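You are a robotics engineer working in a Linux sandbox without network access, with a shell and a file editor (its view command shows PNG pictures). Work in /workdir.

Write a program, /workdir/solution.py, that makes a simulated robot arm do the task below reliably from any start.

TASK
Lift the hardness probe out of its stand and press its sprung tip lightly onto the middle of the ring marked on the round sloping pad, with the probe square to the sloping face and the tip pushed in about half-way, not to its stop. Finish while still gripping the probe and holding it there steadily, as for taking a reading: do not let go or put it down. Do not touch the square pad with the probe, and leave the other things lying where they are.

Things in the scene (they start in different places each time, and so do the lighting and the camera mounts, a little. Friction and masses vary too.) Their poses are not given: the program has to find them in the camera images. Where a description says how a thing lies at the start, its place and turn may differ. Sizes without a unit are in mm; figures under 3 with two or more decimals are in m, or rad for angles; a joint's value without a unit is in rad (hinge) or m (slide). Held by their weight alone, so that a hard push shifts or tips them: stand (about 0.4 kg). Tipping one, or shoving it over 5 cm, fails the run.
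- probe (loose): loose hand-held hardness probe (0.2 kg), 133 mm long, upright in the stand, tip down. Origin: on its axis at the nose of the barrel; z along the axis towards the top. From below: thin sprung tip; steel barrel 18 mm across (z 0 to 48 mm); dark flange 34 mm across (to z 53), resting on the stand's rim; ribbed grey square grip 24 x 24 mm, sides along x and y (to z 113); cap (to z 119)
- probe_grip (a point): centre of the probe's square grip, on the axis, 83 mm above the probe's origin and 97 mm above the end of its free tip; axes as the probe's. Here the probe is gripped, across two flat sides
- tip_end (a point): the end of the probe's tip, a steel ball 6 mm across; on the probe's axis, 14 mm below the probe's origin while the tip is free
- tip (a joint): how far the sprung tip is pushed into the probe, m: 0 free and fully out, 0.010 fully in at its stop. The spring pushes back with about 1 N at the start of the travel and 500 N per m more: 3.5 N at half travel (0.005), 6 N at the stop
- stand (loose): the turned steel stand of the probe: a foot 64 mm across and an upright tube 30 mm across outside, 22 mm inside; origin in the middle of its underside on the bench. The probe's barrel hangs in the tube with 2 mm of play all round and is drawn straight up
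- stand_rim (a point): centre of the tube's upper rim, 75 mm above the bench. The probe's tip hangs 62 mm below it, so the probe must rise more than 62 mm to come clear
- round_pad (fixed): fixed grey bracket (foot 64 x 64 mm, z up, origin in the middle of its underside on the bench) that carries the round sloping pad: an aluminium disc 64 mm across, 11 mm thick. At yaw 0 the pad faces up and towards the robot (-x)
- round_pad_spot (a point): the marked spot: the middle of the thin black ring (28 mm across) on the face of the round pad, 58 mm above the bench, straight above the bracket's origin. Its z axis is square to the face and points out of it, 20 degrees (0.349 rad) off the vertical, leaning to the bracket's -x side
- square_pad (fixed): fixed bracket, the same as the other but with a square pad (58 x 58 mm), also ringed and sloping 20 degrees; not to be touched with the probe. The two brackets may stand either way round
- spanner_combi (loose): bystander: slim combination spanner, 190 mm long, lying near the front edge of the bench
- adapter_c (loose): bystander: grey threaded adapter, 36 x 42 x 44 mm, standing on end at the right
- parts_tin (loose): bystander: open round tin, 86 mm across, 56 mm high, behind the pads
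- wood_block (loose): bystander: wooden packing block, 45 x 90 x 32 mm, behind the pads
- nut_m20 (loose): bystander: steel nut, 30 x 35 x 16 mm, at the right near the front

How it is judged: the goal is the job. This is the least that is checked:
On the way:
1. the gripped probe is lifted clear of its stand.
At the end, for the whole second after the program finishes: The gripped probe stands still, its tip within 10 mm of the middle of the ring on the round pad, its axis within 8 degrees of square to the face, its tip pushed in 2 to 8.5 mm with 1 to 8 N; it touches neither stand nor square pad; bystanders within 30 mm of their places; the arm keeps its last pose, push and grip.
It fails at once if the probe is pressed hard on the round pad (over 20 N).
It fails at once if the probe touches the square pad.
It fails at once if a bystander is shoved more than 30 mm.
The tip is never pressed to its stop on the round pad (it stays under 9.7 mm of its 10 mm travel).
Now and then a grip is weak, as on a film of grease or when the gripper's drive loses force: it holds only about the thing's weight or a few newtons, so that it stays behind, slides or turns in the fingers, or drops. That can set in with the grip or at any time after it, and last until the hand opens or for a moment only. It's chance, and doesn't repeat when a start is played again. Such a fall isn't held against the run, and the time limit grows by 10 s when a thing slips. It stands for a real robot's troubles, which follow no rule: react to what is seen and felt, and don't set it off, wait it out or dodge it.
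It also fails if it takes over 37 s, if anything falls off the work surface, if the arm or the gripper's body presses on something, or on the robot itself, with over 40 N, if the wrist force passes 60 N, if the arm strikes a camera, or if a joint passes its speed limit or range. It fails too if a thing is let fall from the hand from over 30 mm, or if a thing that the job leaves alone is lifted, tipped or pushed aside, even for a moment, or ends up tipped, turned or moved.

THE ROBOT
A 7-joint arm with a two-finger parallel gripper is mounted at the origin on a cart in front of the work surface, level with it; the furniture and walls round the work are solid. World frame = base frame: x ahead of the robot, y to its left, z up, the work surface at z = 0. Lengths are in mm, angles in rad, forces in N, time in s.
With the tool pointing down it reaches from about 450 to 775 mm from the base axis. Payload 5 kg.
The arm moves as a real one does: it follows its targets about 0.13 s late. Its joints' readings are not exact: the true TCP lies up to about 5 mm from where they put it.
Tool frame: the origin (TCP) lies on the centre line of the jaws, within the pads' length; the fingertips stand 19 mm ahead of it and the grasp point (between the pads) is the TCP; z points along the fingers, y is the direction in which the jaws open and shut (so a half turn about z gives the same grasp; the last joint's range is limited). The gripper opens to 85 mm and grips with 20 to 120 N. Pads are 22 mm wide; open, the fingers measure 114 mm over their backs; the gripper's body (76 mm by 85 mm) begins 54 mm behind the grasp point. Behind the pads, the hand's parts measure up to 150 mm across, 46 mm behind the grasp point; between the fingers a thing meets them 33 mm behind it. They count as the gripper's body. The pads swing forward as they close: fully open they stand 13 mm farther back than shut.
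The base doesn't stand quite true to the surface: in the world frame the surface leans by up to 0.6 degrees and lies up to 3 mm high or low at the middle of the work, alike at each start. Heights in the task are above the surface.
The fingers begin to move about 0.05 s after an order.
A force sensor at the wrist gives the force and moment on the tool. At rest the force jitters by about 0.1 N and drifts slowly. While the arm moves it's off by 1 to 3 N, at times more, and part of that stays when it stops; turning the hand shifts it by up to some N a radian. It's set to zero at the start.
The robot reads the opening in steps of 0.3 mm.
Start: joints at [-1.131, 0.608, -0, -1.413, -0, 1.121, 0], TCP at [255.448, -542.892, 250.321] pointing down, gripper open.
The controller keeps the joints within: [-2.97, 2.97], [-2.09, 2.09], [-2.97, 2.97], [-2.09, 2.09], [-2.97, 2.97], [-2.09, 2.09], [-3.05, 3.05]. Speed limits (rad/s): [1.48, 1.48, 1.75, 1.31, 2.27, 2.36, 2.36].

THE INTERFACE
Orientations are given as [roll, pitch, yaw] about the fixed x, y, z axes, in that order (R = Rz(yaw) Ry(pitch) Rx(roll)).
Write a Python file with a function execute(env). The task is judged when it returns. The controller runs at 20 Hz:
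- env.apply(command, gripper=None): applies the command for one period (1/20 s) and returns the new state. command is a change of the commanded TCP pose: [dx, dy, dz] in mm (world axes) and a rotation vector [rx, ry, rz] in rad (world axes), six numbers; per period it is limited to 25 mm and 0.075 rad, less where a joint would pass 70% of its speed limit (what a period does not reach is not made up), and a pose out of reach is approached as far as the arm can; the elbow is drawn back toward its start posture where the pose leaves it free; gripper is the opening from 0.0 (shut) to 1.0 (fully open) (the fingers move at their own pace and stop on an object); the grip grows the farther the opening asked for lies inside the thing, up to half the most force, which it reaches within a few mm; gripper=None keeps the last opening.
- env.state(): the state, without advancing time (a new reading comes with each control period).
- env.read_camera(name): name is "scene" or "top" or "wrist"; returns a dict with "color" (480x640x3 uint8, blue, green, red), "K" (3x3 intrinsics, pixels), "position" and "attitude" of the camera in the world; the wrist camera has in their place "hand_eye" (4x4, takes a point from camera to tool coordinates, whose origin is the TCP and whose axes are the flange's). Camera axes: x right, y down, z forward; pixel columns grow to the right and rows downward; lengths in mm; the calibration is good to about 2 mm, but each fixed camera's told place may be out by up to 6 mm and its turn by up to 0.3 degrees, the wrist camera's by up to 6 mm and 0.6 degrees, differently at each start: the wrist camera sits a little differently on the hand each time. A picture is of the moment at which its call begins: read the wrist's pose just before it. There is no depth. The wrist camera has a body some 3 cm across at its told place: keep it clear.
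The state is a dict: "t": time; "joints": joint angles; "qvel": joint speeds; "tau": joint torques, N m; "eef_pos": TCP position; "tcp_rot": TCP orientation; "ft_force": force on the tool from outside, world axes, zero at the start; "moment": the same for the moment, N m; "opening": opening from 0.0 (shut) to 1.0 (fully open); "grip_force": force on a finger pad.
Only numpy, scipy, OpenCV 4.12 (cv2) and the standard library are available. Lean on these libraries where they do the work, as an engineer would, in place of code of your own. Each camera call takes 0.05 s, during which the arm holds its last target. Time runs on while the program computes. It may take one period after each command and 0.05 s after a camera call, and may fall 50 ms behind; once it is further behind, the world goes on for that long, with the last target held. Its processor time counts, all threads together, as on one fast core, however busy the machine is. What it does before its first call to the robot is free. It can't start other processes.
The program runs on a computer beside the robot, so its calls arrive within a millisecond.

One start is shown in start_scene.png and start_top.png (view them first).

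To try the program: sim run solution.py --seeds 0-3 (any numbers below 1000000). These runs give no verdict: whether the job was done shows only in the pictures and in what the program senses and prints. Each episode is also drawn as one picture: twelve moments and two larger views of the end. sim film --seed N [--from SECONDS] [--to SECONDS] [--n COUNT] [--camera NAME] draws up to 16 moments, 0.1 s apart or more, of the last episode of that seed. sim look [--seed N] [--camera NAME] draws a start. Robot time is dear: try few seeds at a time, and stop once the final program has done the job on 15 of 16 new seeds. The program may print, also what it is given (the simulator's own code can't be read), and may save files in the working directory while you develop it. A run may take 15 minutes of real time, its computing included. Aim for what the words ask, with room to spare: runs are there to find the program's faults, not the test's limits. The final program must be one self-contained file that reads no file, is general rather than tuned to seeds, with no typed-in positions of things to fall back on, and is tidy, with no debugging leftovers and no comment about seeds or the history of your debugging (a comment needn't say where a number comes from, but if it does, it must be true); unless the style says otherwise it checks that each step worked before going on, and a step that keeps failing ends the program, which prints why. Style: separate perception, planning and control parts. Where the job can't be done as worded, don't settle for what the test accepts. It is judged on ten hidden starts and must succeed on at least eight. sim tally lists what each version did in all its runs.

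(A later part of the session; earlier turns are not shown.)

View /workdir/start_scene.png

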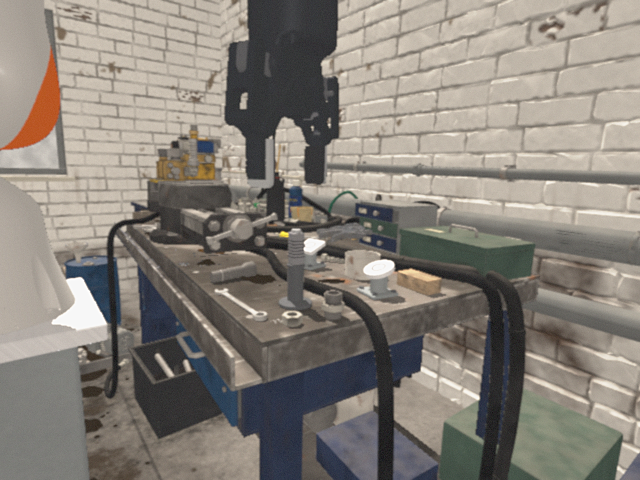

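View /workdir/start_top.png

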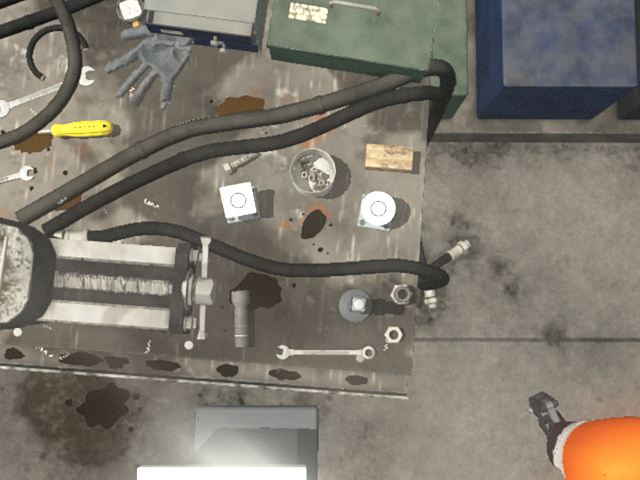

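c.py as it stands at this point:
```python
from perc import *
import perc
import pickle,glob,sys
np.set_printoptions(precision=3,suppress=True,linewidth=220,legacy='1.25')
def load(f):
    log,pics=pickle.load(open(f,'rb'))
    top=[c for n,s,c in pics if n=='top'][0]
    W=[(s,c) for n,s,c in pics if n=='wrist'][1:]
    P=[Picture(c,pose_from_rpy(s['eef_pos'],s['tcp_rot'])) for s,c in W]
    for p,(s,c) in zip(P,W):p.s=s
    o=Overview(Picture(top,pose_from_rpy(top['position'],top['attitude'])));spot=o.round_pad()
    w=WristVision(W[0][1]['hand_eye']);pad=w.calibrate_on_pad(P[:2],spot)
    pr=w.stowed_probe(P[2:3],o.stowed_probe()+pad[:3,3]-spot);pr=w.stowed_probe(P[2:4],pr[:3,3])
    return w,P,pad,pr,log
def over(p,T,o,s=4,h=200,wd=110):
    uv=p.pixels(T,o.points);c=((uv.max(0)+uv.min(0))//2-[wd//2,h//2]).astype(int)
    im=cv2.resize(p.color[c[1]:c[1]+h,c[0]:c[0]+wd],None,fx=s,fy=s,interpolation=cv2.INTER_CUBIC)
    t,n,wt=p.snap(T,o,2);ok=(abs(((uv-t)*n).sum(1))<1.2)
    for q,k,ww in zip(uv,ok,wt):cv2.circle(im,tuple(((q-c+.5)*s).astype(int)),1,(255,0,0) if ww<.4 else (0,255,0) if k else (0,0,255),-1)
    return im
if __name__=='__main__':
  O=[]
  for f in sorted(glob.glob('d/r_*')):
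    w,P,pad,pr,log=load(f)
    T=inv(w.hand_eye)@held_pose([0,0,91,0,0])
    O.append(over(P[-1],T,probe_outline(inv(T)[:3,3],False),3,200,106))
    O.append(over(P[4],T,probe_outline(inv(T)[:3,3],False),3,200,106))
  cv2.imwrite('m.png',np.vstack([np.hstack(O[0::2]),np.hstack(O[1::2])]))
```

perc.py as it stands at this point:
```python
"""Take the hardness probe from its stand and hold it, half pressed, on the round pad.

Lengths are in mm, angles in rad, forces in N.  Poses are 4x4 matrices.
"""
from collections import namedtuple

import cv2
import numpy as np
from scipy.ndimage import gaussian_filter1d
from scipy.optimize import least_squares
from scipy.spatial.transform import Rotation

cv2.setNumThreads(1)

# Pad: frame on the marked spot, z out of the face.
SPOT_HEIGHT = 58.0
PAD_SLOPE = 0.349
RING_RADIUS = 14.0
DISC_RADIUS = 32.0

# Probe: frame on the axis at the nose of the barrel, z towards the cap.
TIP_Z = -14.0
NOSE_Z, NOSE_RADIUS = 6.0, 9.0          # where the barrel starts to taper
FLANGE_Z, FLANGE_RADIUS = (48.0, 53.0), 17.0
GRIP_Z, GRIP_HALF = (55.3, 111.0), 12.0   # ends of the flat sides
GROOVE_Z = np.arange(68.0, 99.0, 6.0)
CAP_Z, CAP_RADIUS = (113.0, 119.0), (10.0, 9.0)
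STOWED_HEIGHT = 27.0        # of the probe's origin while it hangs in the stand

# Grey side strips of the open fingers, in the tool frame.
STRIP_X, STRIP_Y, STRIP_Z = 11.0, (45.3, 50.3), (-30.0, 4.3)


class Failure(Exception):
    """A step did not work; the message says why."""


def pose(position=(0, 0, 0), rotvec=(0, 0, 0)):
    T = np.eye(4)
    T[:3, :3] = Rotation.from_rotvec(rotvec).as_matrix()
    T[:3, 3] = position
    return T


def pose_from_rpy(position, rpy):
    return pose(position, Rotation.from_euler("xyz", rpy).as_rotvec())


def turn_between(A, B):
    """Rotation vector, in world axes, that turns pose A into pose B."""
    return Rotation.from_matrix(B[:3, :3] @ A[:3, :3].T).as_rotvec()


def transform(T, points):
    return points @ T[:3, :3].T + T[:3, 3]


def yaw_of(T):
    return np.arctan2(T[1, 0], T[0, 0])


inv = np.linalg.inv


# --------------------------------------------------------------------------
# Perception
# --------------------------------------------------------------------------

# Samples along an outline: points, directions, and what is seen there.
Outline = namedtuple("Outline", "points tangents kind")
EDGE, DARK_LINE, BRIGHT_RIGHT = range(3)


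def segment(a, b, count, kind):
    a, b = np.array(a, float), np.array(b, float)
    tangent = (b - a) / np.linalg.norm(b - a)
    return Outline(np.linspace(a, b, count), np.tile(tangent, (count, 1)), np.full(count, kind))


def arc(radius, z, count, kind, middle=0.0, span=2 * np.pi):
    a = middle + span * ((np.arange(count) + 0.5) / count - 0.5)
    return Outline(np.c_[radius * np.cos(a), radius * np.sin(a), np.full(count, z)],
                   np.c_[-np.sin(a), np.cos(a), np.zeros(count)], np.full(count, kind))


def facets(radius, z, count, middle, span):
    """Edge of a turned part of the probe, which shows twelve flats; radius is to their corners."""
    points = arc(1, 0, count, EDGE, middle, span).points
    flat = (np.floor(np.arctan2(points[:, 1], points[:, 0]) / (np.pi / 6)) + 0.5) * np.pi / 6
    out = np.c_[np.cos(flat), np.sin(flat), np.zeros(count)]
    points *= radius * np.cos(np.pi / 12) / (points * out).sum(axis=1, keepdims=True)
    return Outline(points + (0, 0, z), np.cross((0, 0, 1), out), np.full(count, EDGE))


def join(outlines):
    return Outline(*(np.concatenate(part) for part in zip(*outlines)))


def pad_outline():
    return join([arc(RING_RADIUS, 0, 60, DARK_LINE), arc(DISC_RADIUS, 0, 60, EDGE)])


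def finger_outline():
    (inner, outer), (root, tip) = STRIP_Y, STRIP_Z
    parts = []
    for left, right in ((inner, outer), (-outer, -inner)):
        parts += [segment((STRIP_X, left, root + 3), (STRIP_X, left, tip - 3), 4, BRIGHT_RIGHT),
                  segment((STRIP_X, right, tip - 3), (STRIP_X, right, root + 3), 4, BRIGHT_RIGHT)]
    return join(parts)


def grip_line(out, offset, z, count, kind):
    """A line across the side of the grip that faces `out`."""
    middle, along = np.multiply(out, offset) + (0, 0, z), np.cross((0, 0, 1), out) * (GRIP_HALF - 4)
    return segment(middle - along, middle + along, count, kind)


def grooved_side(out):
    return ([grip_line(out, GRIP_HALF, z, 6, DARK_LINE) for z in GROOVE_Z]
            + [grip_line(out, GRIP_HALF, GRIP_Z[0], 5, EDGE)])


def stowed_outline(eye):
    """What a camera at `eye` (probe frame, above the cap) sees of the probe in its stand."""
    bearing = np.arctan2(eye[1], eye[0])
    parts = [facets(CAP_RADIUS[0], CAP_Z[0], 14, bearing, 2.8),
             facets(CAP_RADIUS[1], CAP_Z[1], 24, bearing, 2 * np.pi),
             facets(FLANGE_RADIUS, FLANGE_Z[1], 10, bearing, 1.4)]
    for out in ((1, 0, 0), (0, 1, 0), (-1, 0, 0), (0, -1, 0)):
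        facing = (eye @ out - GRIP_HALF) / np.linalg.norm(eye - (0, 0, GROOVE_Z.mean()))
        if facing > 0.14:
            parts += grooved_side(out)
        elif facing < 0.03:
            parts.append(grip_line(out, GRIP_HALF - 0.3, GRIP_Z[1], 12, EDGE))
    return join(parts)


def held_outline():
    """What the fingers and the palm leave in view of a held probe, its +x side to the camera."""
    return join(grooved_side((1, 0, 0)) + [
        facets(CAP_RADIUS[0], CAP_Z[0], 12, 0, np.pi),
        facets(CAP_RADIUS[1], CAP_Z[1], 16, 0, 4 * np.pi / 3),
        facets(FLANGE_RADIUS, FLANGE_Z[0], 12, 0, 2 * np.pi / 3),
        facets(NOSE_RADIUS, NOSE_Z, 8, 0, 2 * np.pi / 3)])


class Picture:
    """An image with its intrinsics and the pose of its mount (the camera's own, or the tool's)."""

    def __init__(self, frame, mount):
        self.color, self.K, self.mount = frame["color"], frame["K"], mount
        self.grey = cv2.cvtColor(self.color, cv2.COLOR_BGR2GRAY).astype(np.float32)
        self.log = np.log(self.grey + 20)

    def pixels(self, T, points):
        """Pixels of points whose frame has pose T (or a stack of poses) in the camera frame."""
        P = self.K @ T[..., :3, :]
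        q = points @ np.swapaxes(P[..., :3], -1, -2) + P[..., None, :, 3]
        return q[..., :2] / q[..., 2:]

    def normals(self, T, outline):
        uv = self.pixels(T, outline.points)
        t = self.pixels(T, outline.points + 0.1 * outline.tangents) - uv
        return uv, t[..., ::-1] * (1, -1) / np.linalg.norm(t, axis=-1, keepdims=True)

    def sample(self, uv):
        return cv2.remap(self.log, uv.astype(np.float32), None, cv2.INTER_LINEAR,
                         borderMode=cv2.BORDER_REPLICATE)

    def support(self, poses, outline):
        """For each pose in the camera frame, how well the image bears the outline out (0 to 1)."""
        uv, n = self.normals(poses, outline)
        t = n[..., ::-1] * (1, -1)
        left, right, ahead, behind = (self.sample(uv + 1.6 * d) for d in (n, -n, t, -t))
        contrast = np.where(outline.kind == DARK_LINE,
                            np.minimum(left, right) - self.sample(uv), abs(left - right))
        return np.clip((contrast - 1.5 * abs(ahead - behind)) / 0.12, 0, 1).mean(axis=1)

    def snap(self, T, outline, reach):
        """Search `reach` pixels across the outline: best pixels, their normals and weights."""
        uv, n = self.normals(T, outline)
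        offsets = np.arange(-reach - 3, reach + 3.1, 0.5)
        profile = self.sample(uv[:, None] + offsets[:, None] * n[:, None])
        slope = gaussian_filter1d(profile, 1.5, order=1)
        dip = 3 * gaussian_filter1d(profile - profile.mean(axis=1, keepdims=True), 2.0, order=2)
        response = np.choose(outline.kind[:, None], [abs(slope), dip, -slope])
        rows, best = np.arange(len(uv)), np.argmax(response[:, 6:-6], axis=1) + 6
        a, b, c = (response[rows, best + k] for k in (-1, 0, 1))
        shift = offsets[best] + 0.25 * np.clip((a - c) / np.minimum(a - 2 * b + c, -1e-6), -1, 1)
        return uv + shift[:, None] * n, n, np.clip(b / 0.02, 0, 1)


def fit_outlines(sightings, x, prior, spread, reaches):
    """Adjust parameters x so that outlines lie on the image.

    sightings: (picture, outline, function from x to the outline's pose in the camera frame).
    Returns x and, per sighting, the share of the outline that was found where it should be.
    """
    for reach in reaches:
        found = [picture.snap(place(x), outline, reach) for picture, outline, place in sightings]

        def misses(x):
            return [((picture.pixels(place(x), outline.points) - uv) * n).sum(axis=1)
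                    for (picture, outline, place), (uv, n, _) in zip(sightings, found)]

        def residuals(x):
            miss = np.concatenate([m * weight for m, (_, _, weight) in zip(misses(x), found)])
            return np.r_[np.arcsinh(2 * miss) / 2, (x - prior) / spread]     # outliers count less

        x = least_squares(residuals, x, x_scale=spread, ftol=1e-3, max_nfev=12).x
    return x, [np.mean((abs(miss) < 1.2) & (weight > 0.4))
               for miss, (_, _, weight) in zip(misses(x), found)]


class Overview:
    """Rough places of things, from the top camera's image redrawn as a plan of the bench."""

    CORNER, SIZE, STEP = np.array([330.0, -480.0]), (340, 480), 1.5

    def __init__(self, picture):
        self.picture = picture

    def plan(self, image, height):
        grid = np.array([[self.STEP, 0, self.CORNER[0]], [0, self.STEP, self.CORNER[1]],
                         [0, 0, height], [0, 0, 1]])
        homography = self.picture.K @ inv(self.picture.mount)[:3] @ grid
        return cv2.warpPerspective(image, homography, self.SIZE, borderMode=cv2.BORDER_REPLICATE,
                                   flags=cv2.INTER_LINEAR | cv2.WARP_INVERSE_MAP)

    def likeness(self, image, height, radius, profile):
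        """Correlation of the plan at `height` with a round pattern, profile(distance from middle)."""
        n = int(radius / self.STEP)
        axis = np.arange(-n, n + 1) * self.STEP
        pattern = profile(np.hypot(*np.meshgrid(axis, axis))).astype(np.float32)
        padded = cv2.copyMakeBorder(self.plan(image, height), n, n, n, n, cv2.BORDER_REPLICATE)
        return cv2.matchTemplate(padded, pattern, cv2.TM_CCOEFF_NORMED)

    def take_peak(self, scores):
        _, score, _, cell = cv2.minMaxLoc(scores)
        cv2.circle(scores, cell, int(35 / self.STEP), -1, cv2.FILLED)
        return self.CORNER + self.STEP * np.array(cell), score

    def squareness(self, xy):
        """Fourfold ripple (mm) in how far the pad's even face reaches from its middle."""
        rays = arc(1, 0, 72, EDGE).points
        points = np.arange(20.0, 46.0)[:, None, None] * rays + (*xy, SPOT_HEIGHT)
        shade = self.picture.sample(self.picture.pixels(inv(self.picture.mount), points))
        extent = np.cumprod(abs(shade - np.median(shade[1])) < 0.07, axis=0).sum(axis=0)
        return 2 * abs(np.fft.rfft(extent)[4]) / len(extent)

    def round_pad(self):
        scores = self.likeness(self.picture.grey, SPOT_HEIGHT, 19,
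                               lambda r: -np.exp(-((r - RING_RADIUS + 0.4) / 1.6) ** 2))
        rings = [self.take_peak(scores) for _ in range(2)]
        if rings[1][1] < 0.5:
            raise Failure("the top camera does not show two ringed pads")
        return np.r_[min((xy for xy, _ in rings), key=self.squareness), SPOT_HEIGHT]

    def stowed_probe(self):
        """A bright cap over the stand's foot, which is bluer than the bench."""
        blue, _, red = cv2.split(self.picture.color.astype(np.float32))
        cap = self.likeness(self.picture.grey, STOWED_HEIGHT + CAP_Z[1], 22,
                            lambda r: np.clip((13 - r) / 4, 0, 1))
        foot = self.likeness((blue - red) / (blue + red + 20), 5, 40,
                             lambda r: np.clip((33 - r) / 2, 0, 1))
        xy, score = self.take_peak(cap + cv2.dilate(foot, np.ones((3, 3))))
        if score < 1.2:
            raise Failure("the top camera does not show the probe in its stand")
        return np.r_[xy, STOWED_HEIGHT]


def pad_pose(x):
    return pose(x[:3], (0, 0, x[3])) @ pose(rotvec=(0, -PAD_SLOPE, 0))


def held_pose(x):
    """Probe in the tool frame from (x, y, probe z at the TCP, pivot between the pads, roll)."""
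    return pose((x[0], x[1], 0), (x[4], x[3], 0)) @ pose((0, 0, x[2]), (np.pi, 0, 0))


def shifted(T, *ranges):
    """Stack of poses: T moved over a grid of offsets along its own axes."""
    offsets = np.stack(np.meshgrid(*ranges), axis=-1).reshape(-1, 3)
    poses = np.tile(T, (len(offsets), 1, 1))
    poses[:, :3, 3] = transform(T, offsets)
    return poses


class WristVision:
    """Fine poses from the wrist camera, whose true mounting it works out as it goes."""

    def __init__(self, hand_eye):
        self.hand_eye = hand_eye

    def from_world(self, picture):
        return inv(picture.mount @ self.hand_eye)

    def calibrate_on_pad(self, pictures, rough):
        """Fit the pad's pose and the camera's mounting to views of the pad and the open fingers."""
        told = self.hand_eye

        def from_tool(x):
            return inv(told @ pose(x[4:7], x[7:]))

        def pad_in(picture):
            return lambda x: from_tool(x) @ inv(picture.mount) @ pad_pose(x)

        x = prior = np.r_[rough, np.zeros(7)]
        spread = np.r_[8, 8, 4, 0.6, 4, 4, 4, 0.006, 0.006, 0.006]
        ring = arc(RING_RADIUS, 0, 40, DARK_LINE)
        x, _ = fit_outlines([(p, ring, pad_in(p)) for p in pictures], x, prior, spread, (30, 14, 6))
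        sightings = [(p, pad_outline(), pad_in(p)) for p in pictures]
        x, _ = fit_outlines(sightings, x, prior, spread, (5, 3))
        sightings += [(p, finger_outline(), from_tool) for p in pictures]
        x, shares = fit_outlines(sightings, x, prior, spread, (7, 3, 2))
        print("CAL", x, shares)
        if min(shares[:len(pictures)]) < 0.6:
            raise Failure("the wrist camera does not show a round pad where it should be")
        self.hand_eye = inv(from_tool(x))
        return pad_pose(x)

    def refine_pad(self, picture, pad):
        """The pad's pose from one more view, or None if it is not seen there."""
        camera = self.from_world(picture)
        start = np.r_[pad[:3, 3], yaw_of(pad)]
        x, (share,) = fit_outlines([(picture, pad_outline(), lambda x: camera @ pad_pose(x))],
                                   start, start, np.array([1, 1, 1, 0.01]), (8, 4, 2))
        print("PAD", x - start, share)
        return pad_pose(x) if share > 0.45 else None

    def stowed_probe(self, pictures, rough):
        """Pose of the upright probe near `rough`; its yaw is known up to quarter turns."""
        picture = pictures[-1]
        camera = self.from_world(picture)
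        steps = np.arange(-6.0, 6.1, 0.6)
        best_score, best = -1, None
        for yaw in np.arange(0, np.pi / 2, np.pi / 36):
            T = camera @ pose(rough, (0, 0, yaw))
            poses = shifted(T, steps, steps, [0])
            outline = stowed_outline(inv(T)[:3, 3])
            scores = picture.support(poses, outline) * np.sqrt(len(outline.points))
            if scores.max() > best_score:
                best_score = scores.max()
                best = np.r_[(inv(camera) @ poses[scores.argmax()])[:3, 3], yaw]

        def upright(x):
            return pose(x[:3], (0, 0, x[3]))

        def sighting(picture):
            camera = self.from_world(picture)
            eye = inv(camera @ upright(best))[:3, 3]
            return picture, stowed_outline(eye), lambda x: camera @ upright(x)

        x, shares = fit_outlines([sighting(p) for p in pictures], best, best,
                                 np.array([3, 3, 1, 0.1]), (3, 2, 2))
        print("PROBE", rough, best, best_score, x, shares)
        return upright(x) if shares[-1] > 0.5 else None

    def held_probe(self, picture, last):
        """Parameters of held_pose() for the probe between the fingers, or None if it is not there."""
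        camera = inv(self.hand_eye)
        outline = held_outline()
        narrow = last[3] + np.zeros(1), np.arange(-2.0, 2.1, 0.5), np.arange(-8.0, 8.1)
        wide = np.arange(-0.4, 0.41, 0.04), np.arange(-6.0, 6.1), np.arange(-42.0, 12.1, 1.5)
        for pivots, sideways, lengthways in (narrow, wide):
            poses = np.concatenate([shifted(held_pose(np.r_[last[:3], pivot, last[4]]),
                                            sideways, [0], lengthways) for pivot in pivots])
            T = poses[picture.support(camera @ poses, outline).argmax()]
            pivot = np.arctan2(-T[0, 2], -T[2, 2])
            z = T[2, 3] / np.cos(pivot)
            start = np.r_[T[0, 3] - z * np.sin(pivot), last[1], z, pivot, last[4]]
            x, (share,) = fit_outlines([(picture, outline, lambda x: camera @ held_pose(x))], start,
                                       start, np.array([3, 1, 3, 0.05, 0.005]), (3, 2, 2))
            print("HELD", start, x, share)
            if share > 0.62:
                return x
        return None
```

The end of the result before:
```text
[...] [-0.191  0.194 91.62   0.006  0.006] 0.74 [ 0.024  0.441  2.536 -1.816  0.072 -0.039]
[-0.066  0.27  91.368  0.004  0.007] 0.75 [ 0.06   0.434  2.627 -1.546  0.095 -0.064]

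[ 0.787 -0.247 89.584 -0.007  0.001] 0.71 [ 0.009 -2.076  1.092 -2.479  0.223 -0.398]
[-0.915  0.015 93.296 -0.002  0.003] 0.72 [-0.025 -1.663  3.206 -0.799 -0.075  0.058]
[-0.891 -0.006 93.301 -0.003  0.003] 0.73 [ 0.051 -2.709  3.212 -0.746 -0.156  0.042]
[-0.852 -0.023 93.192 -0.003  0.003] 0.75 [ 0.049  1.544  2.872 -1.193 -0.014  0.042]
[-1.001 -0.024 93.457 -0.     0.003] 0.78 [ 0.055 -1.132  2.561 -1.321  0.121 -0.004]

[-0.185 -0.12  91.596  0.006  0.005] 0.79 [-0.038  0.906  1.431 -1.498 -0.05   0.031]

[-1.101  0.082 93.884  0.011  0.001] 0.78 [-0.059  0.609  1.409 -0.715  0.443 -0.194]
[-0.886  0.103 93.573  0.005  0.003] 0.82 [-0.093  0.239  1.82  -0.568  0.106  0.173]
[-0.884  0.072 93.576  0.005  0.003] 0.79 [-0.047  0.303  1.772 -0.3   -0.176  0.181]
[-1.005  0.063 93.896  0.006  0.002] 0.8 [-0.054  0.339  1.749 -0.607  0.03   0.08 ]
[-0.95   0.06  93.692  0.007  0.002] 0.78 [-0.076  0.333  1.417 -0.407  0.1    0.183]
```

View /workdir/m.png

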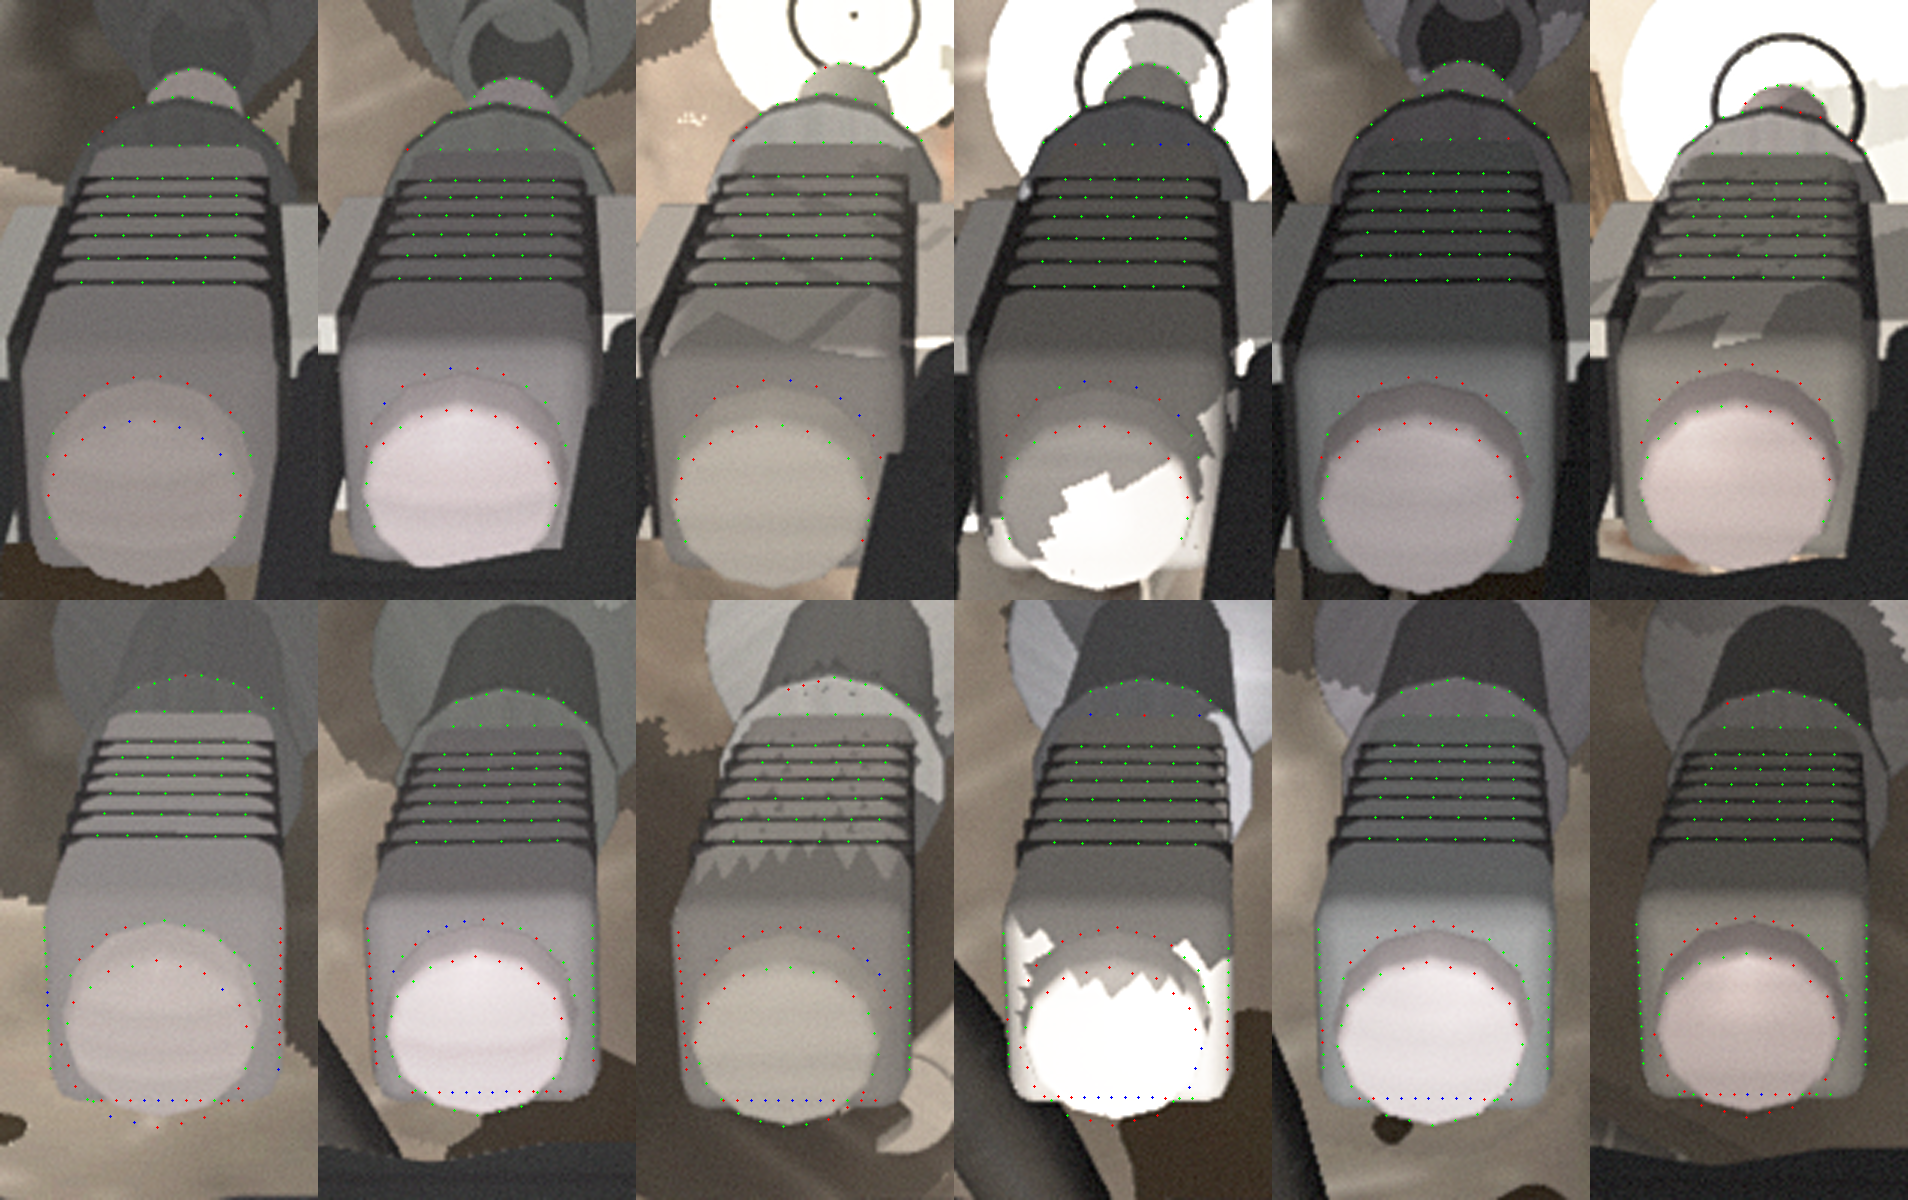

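```bash
cd /workdir; cat > e2.py <<'E'
from c import *
import io,contextlib
Ds=[]
for f in sorted(glob.glob('d/r_*')):
    with contextlib.redirect_stdout(io.StringIO()):Ds.append(load(f))
def setd(d):
    perc.CAP_RADIUS=(d[0],d[1]);perc.CAP_Z=(d[2],d[3]);perc.NOSE_Z=d[4];perc.GRIP_Z=(d[5],d[6]);perc.FLANGE_RADIUS=d[7]
x=np.r_[10,9,114,118,6,55.3,111,17,np.concatenate([np.r_[D[3][:3,3],yaw_of(D[3]),0,0,91,0,0] for D in Ds])];x0=x.copy()
sp=np.r_[[1,1,2,2,2,1,2,.2],np.tile([2,2,2,.1,.4,.5,.7,.005,.005],len(Ds))]
def items(x):
    setd(x[:8]);ho=held_outline()
    for i,(w,P,pad,pr,log) in enumerate(Ds):
        y=x[8+9*i:17+9*i]
        for p in P[2:4]:
            c=w.from_world(p);yield p,c@pose(y[:3],(0,0,y[3])),stowed_outline(inv(c@pr)[:3,3])
        yield P[-1],inv(w.hand_eye)@held_pose(y[4:]),ho
for reach in (3,2,2):
    F=[p.snap(T,o,reach) for p,T,o in items(x)]
    def res(x):return np.concatenate([np.arcsinh(2*((p.pixels(T,o.points)-f[0])*f[1]).sum(1)*f[2])/2 for (p,T,o),f in zip(items(x),F)]+[(x-x0)/sp])
    x=least_squares(res,x,x_scale=sp,max_nfev=6).x;print(x[:8])
print(x[8:].reshape(-1,9)-x0[8:].reshape(-1,9))
E
python3 e2.py
```

```text
[  9.803   9.13  113.874 118.195   5.378  55.722 112.099  17.058]
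[  9.8     9.138 113.885 118.155   5.398  55.749 112.2    17.077]
[  9.798   9.139 113.886 118.153   5.379  55.747 112.202  17.077]
[[-0.012  0.594 -1.678  0.001 -0.003  0.11   0.414 -0.001  0.004]
 [-0.053 -0.026  0.263 -0.     0.112 -0.091 -0.063 -0.001  0.004]
 [ 0.234 -0.041  0.477  0.005  0.132  0.138 -0.122  0.003  0.005]
 [ 0.266  0.534 -1.508  0.006 -0.116  0.238  0.493 -0.005  0.004]
 [-0.026  0.028 -0.012 -0.001  0.117 -0.069 -0.051  0.002  0.005]
 [-0.173  0.235 -0.904  0.001 -0.021  0.312  0.454  0.     0.004]]
```

```bash
cd /workdir; python3 - <<'E'
s=open('perc.py').read()
s=s.replace("(113.0, 119.0), (10.0, 9.0)","(113.9, 118.2), (9.8, 9.15)").replace("6.0, 9.0 ","5.4, 9.0 ").replace("(55.3, 111.0)","(55.7, 112.2)")
a=s.index("    def held_probe")
s=s[:a]+'''    def held_probe(self, picture, last):
        """Parameters of held_pose() for the probe between the fingers, or None if it is not there.

        Tries a short slide along its axis first, then any slide, shift and pivot.
        """
        camera, outline = inv(self.hand_eye), held_outline()
        searches = [([last[3]], [0], np.arange(-12.0, 8.1, 0.5), 0.2, 0.75),
                    (np.arange(-0.4, 0.41, 0.025), np.arange(-6.0, 6.1),
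                     last[2] - np.arange(84.0, 132.0, 1.2), 2.0, 0.6)]
        for pivots, sideways, lengthways, side_spread, needed in searches:
            poses = np.concatenate([shifted(held_pose(np.r_[last[:3], pivot, last[4]]),
                                            sideways, [0], lengthways) for pivot in pivots])
            T = poses[picture.support(camera @ poses, outline).argmax()]
            pivot = np.arctan2(-T[0, 2], -T[2, 2])
            z = T[2, 3] / np.cos(pivot)
            start = np.r_[T[0, 3] - z * np.sin(pivot), last[1], z, pivot, last[4]]
            x, (share,) = fit_outlines([(picture, outline, lambda x: camera @ held_pose(x))], start,
                                       start, np.array([side_spread, 0.5, 3, 0.03, 0.005]), (3, 2))
            print("HELD", start, x, share)
            if share > needed:
                return x
        return None
'''
open('perc.py','w').write(s)
E
cat > e3.py <<'E'
from c import *
import io,contextlib,time
for f in sorted(glob.glob('d/r_*')):
    w,P,pad,pr,log=load(f)
    for p in P[4:]:
        w.held_probe(p,np.array([0,0,91.,0,0]))
    t=time.process_time();w.held_probe(p,np.array([3,0,115.,0.2,0]));print(time.process_time()-t)
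    print()
E
OMP_NUM_THREADS=1 python3 e3.py
```

```text
CAL [ 612.936 -280.742   60.204    0.03    -1.33    -1.615    1.845   -0.001   -0.       0.001] [0.9083333333333333, 0.8833333333333333, 1.0, 0.9375]
PROBE [ 444.936 -249.242   29.204] [ 444.936 -250.442   29.204    0.   ] 7.052275279048773 [ 444.896 -250.148   28.943   -0.024] [0.864]
PROBE [ 444.896 -250.148   28.943] [ 444.896 -250.148   28.943    0.   ] 7.380007559241896 [ 444.733 -250.131   28.79    -0.026] [0.84, 0.736]
HELD [ 0.   0.  91.5 -0.   0. ] [-0.018  0.234 91.406 -0.003 -0.   ] 0.7303370786516854
HELD [-1.   0.  93.6  0.   0. ] [-0.311  0.181 92.049 -0.    -0.   ] 0.7303370786516854
HELD [ 0.   0.  91.5 -0.   0. ] [-0.049  0.107 91.532 -0.001  0.004] 0.9325842696629213
HELD [  3.    0.  125.    0.2   0. ] [  3.003   0.452 124.284   0.21   -0.   ] 0.3595505617977528
HELD [-1.   0.  93.6  0.   0. ] [-0.5    0.055 92.52   0.002  0.004] 0.898876404494382
0.15150380799999996

CAL [663.74  -83.892  56.603  -0.187  -1.101  -0.176  -1.496  -0.003  -0.002  -0.001] [0.9833333333333333, 1.0, 0.8125, 0.8125]
PROBE [ 434.24  -191.892   25.603] [ 434.299 -195.39    25.603    1.047] 6.560875487585627 [ 433.494 -194.629   23.925    1.085] [0.8407079646017699]
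PROBE [ 433.494 -194.629   23.925] [ 433.494 -194.629   23.925    1.134] 7.195643948979269 [ 433.382 -194.561   23.716    1.088] [0.8584070796460177, 0.856]
HELD [ 0.  0. 91. -0.  0.] [ 0.044  0.021 91.053 -0.003  0.002] 0.7528089887640449
HELD [ 0.  0. 91. -0.  0.] [ 0.054 -0.096 91.083 -0.     0.004] 0.9213483146067416
HELD [  3.    0.  125.5   0.2   0. ] [  3.015  -0.219 125.206   0.198   0.001] 0.29213483146067415
HELD [ 1.   0.  88.8  0.   0. ] [ 0.366 -0.034 90.373 -0.002  0.004] 0.9213483146067416
0.15259711900000017

CAL [ 627.901 -170.119   59.089    0.044    3.087   -4.004    0.041   -0.001   -0.002   -0.001] [1.0, 0.9583333333333334, 1.0, 0.9375]
PROBE [ 438.901 -231.619   28.089] [ 438.557 -231.127   28.089    0.611] 6.445078561682941 [ 438.205 -230.933   27.43     0.658] [0.7857142857142857]
PROBE [ 438.205 -230.933   27.43 ] [ 438.205 -230.933   27.43     0.611] 7.734186597274656 [ 438.249 -231.399   28.356    0.657] [0.7922077922077922, 0.84]
HELD [ 0.  0. 91. -0.  0.] [ 0.012  0.102 90.98   0.003  0.002] 0.7415730337078652
HELD [ 0.   0.  91.2  0.   0. ] [ 0.1    0.162 90.798  0.002  0.001] 0.7752808988764045
HELD [ 0.  0. 91. -0.  0.] [-0.011  0.138 91.106  0.006  0.003] 0.8651685393258427
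HELD [ 0.  0. 91. -0.  0.] [ 0.019  0.086 91.096  0.005  0.004] 0.9101123595505618
HELD [ 0.  0. 91. -0.  0.] [ 0.033  0.124 91.095  0.005  0.004] 0.9213483146067416
HELD [  3.    0.  117.    0.2   0. ] [  3.      0.23  117.67    0.18   -0.002] 0.29213483146067415
HELD [-0.   0.  91.2  0.   0. ] [ 0.253  0.182 90.633  0.003  0.005] 0.9101123595505618
0.15200881799999988

CAL [ 660.405 -275.048   59.001   -0.285   -0.749   -6.146   -0.631   -0.004   -0.009   -0.003] [0.95, 0.9916666666666667, 0.875, 0.875]
PROBE [ 435.405 -192.548   28.001] [ 434.424 -195.446   28.001    1.047] 6.902368247662874 [ 435.13  -195.252   26.923    0.999] [0.8495575221238938]
PROBE [ 435.13  -195.252   26.923] [ 434.147 -194.564   26.923    0.96 ] 7.872413323358692 [ 434.666 -194.474   25.88     0.995] [0.6233766233766234, 0.8]
HELD [ 0.   0.  91.5 -0.   0. ] [-0.044  0.327 91.305 -0.007  0.   ] 0.7640449438202247
HELD [ 0.   0.  91.5 -0.   0. ] [-0.049  0.173 91.38  -0.003  0.006] 0.898876404494382
HELD [ 0.   0.  91.5 -0.   0. ] [-0.047  0.228 91.384 -0.007  0.004] 0.8539325842696629
HELD [ 0.   0.  91.5 -0.   0. ] [-0.046  0.236 91.378 -0.007  0.005] 0.8764044943820225
HELD [ 0.   0.  91.5 -0.   0. ] [-0.032  0.196 91.327 -0.007  0.004] 0.9101123595505618
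HELD [ 0.   0.  91.5 -0.   0. ] [-0.074  0.233 91.441 -0.006  0.004] 0.898876404494382
HELD [  3.    0.  111.    0.2   0. ] [  2.993  -0.155 110.622   0.199   0.002] 0.2808988764044944
HELD [-1.   0.  93.6  0.   0. ] [-0.959  0.072 93.278  0.     0.004] 0.898876404494382
0.15156012799999985

CAL [ 621.683 -291.214   60.917    0.277   -2.982   -2.316    2.393   -0.      -0.001   -0.   ] [1.0, 0.9916666666666667, 0.9375, 0.8125]
PROBE [ 449.183 -241.714   29.917] [ 449.183 -241.714   29.917    1.309] 8.531532422372981 [ 449.308 -241.638   29.036    1.321] [0.936]
PROBE [ 449.308 -241.638   29.036] [ 448.729 -241.483   29.036    1.309] 9.077166235063157 [ 449.148 -241.368   28.426    1.318] [0.92, 0.904]
HELD [ 0.  0. 91. -0.  0.] [ 0.038  0.058 91.075  0.     0.001] 0.8202247191011236
HELD [ 0.  0. 91. -0.  0.] [ 0.032 -0.07  91.155  0.004  0.005] 0.9775280898876404
HELD [  3.    0.  107.    0.2   0. ] [  3.017   0.704 106.732   0.203  -0.002] 0.42696629213483145
HELD [-0.   0.  91.2  0.   0. ] [ 0.142 -0.054 90.92   0.003  0.005] 0.9775280898876404
0.15369482899999998

CAL [ 620.523 -331.235   57.635   -0.236   -1.938    2.845    0.394   -0.002   -0.005   -0.002] [0.9583333333333334, 1.0, 0.9375, 0.875]
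PROBE [ 442.023 -157.235   26.635] [ 440.696 -157.432   26.635    0.611] 7.574143872726901 [ 440.608 -157.307   26.063    0.573] [0.8246753246753247]
PROBE [ 440.608 -157.307   26.063] [ 440.608 -157.307   26.063    0.611] 9.014150100536327 [ 440.627 -157.262   26.043    0.572] [0.8246753246753247, 0.928]
HELD [ 0.   0.  91.5 -0.   0. ] [-0.076  0.229 91.405  0.     0.004] 0.8089887640449438
HELD [ 0.   0.  91.5 -0.   0. ] [-0.121  0.309 91.629  0.003  0.001] 0.9101123595505618
HELD [ 0.   0.  91.5 -0.   0. ] [-0.068  0.243 91.56   0.001  0.005] 0.9213483146067416
HELD [ 0.   0.  91.5 -0.   0. ] [-0.068  0.269 91.585  0.     0.004] 0.9213483146067416
HELD [ 0.   0.  91.5 -0.   0. ] [-0.082  0.284 91.606  0.001  0.004] 0.9213483146067416
HELD [ 0.   0.  91.5 -0.   0. ] [-0.086  0.291 91.639  0.001  0.004] 0.898876404494382
HELD [  3.    0.  109.5   0.2   0. ] [  2.989   0.001 109.635   0.204   0.001] 0.29213483146067415
HELD [-2.002  0.    96.125  0.025  0.   ] [-0.919  0.13  93.587  0.007  0.003] 0.9213483146067416
0.1881953829999996
```

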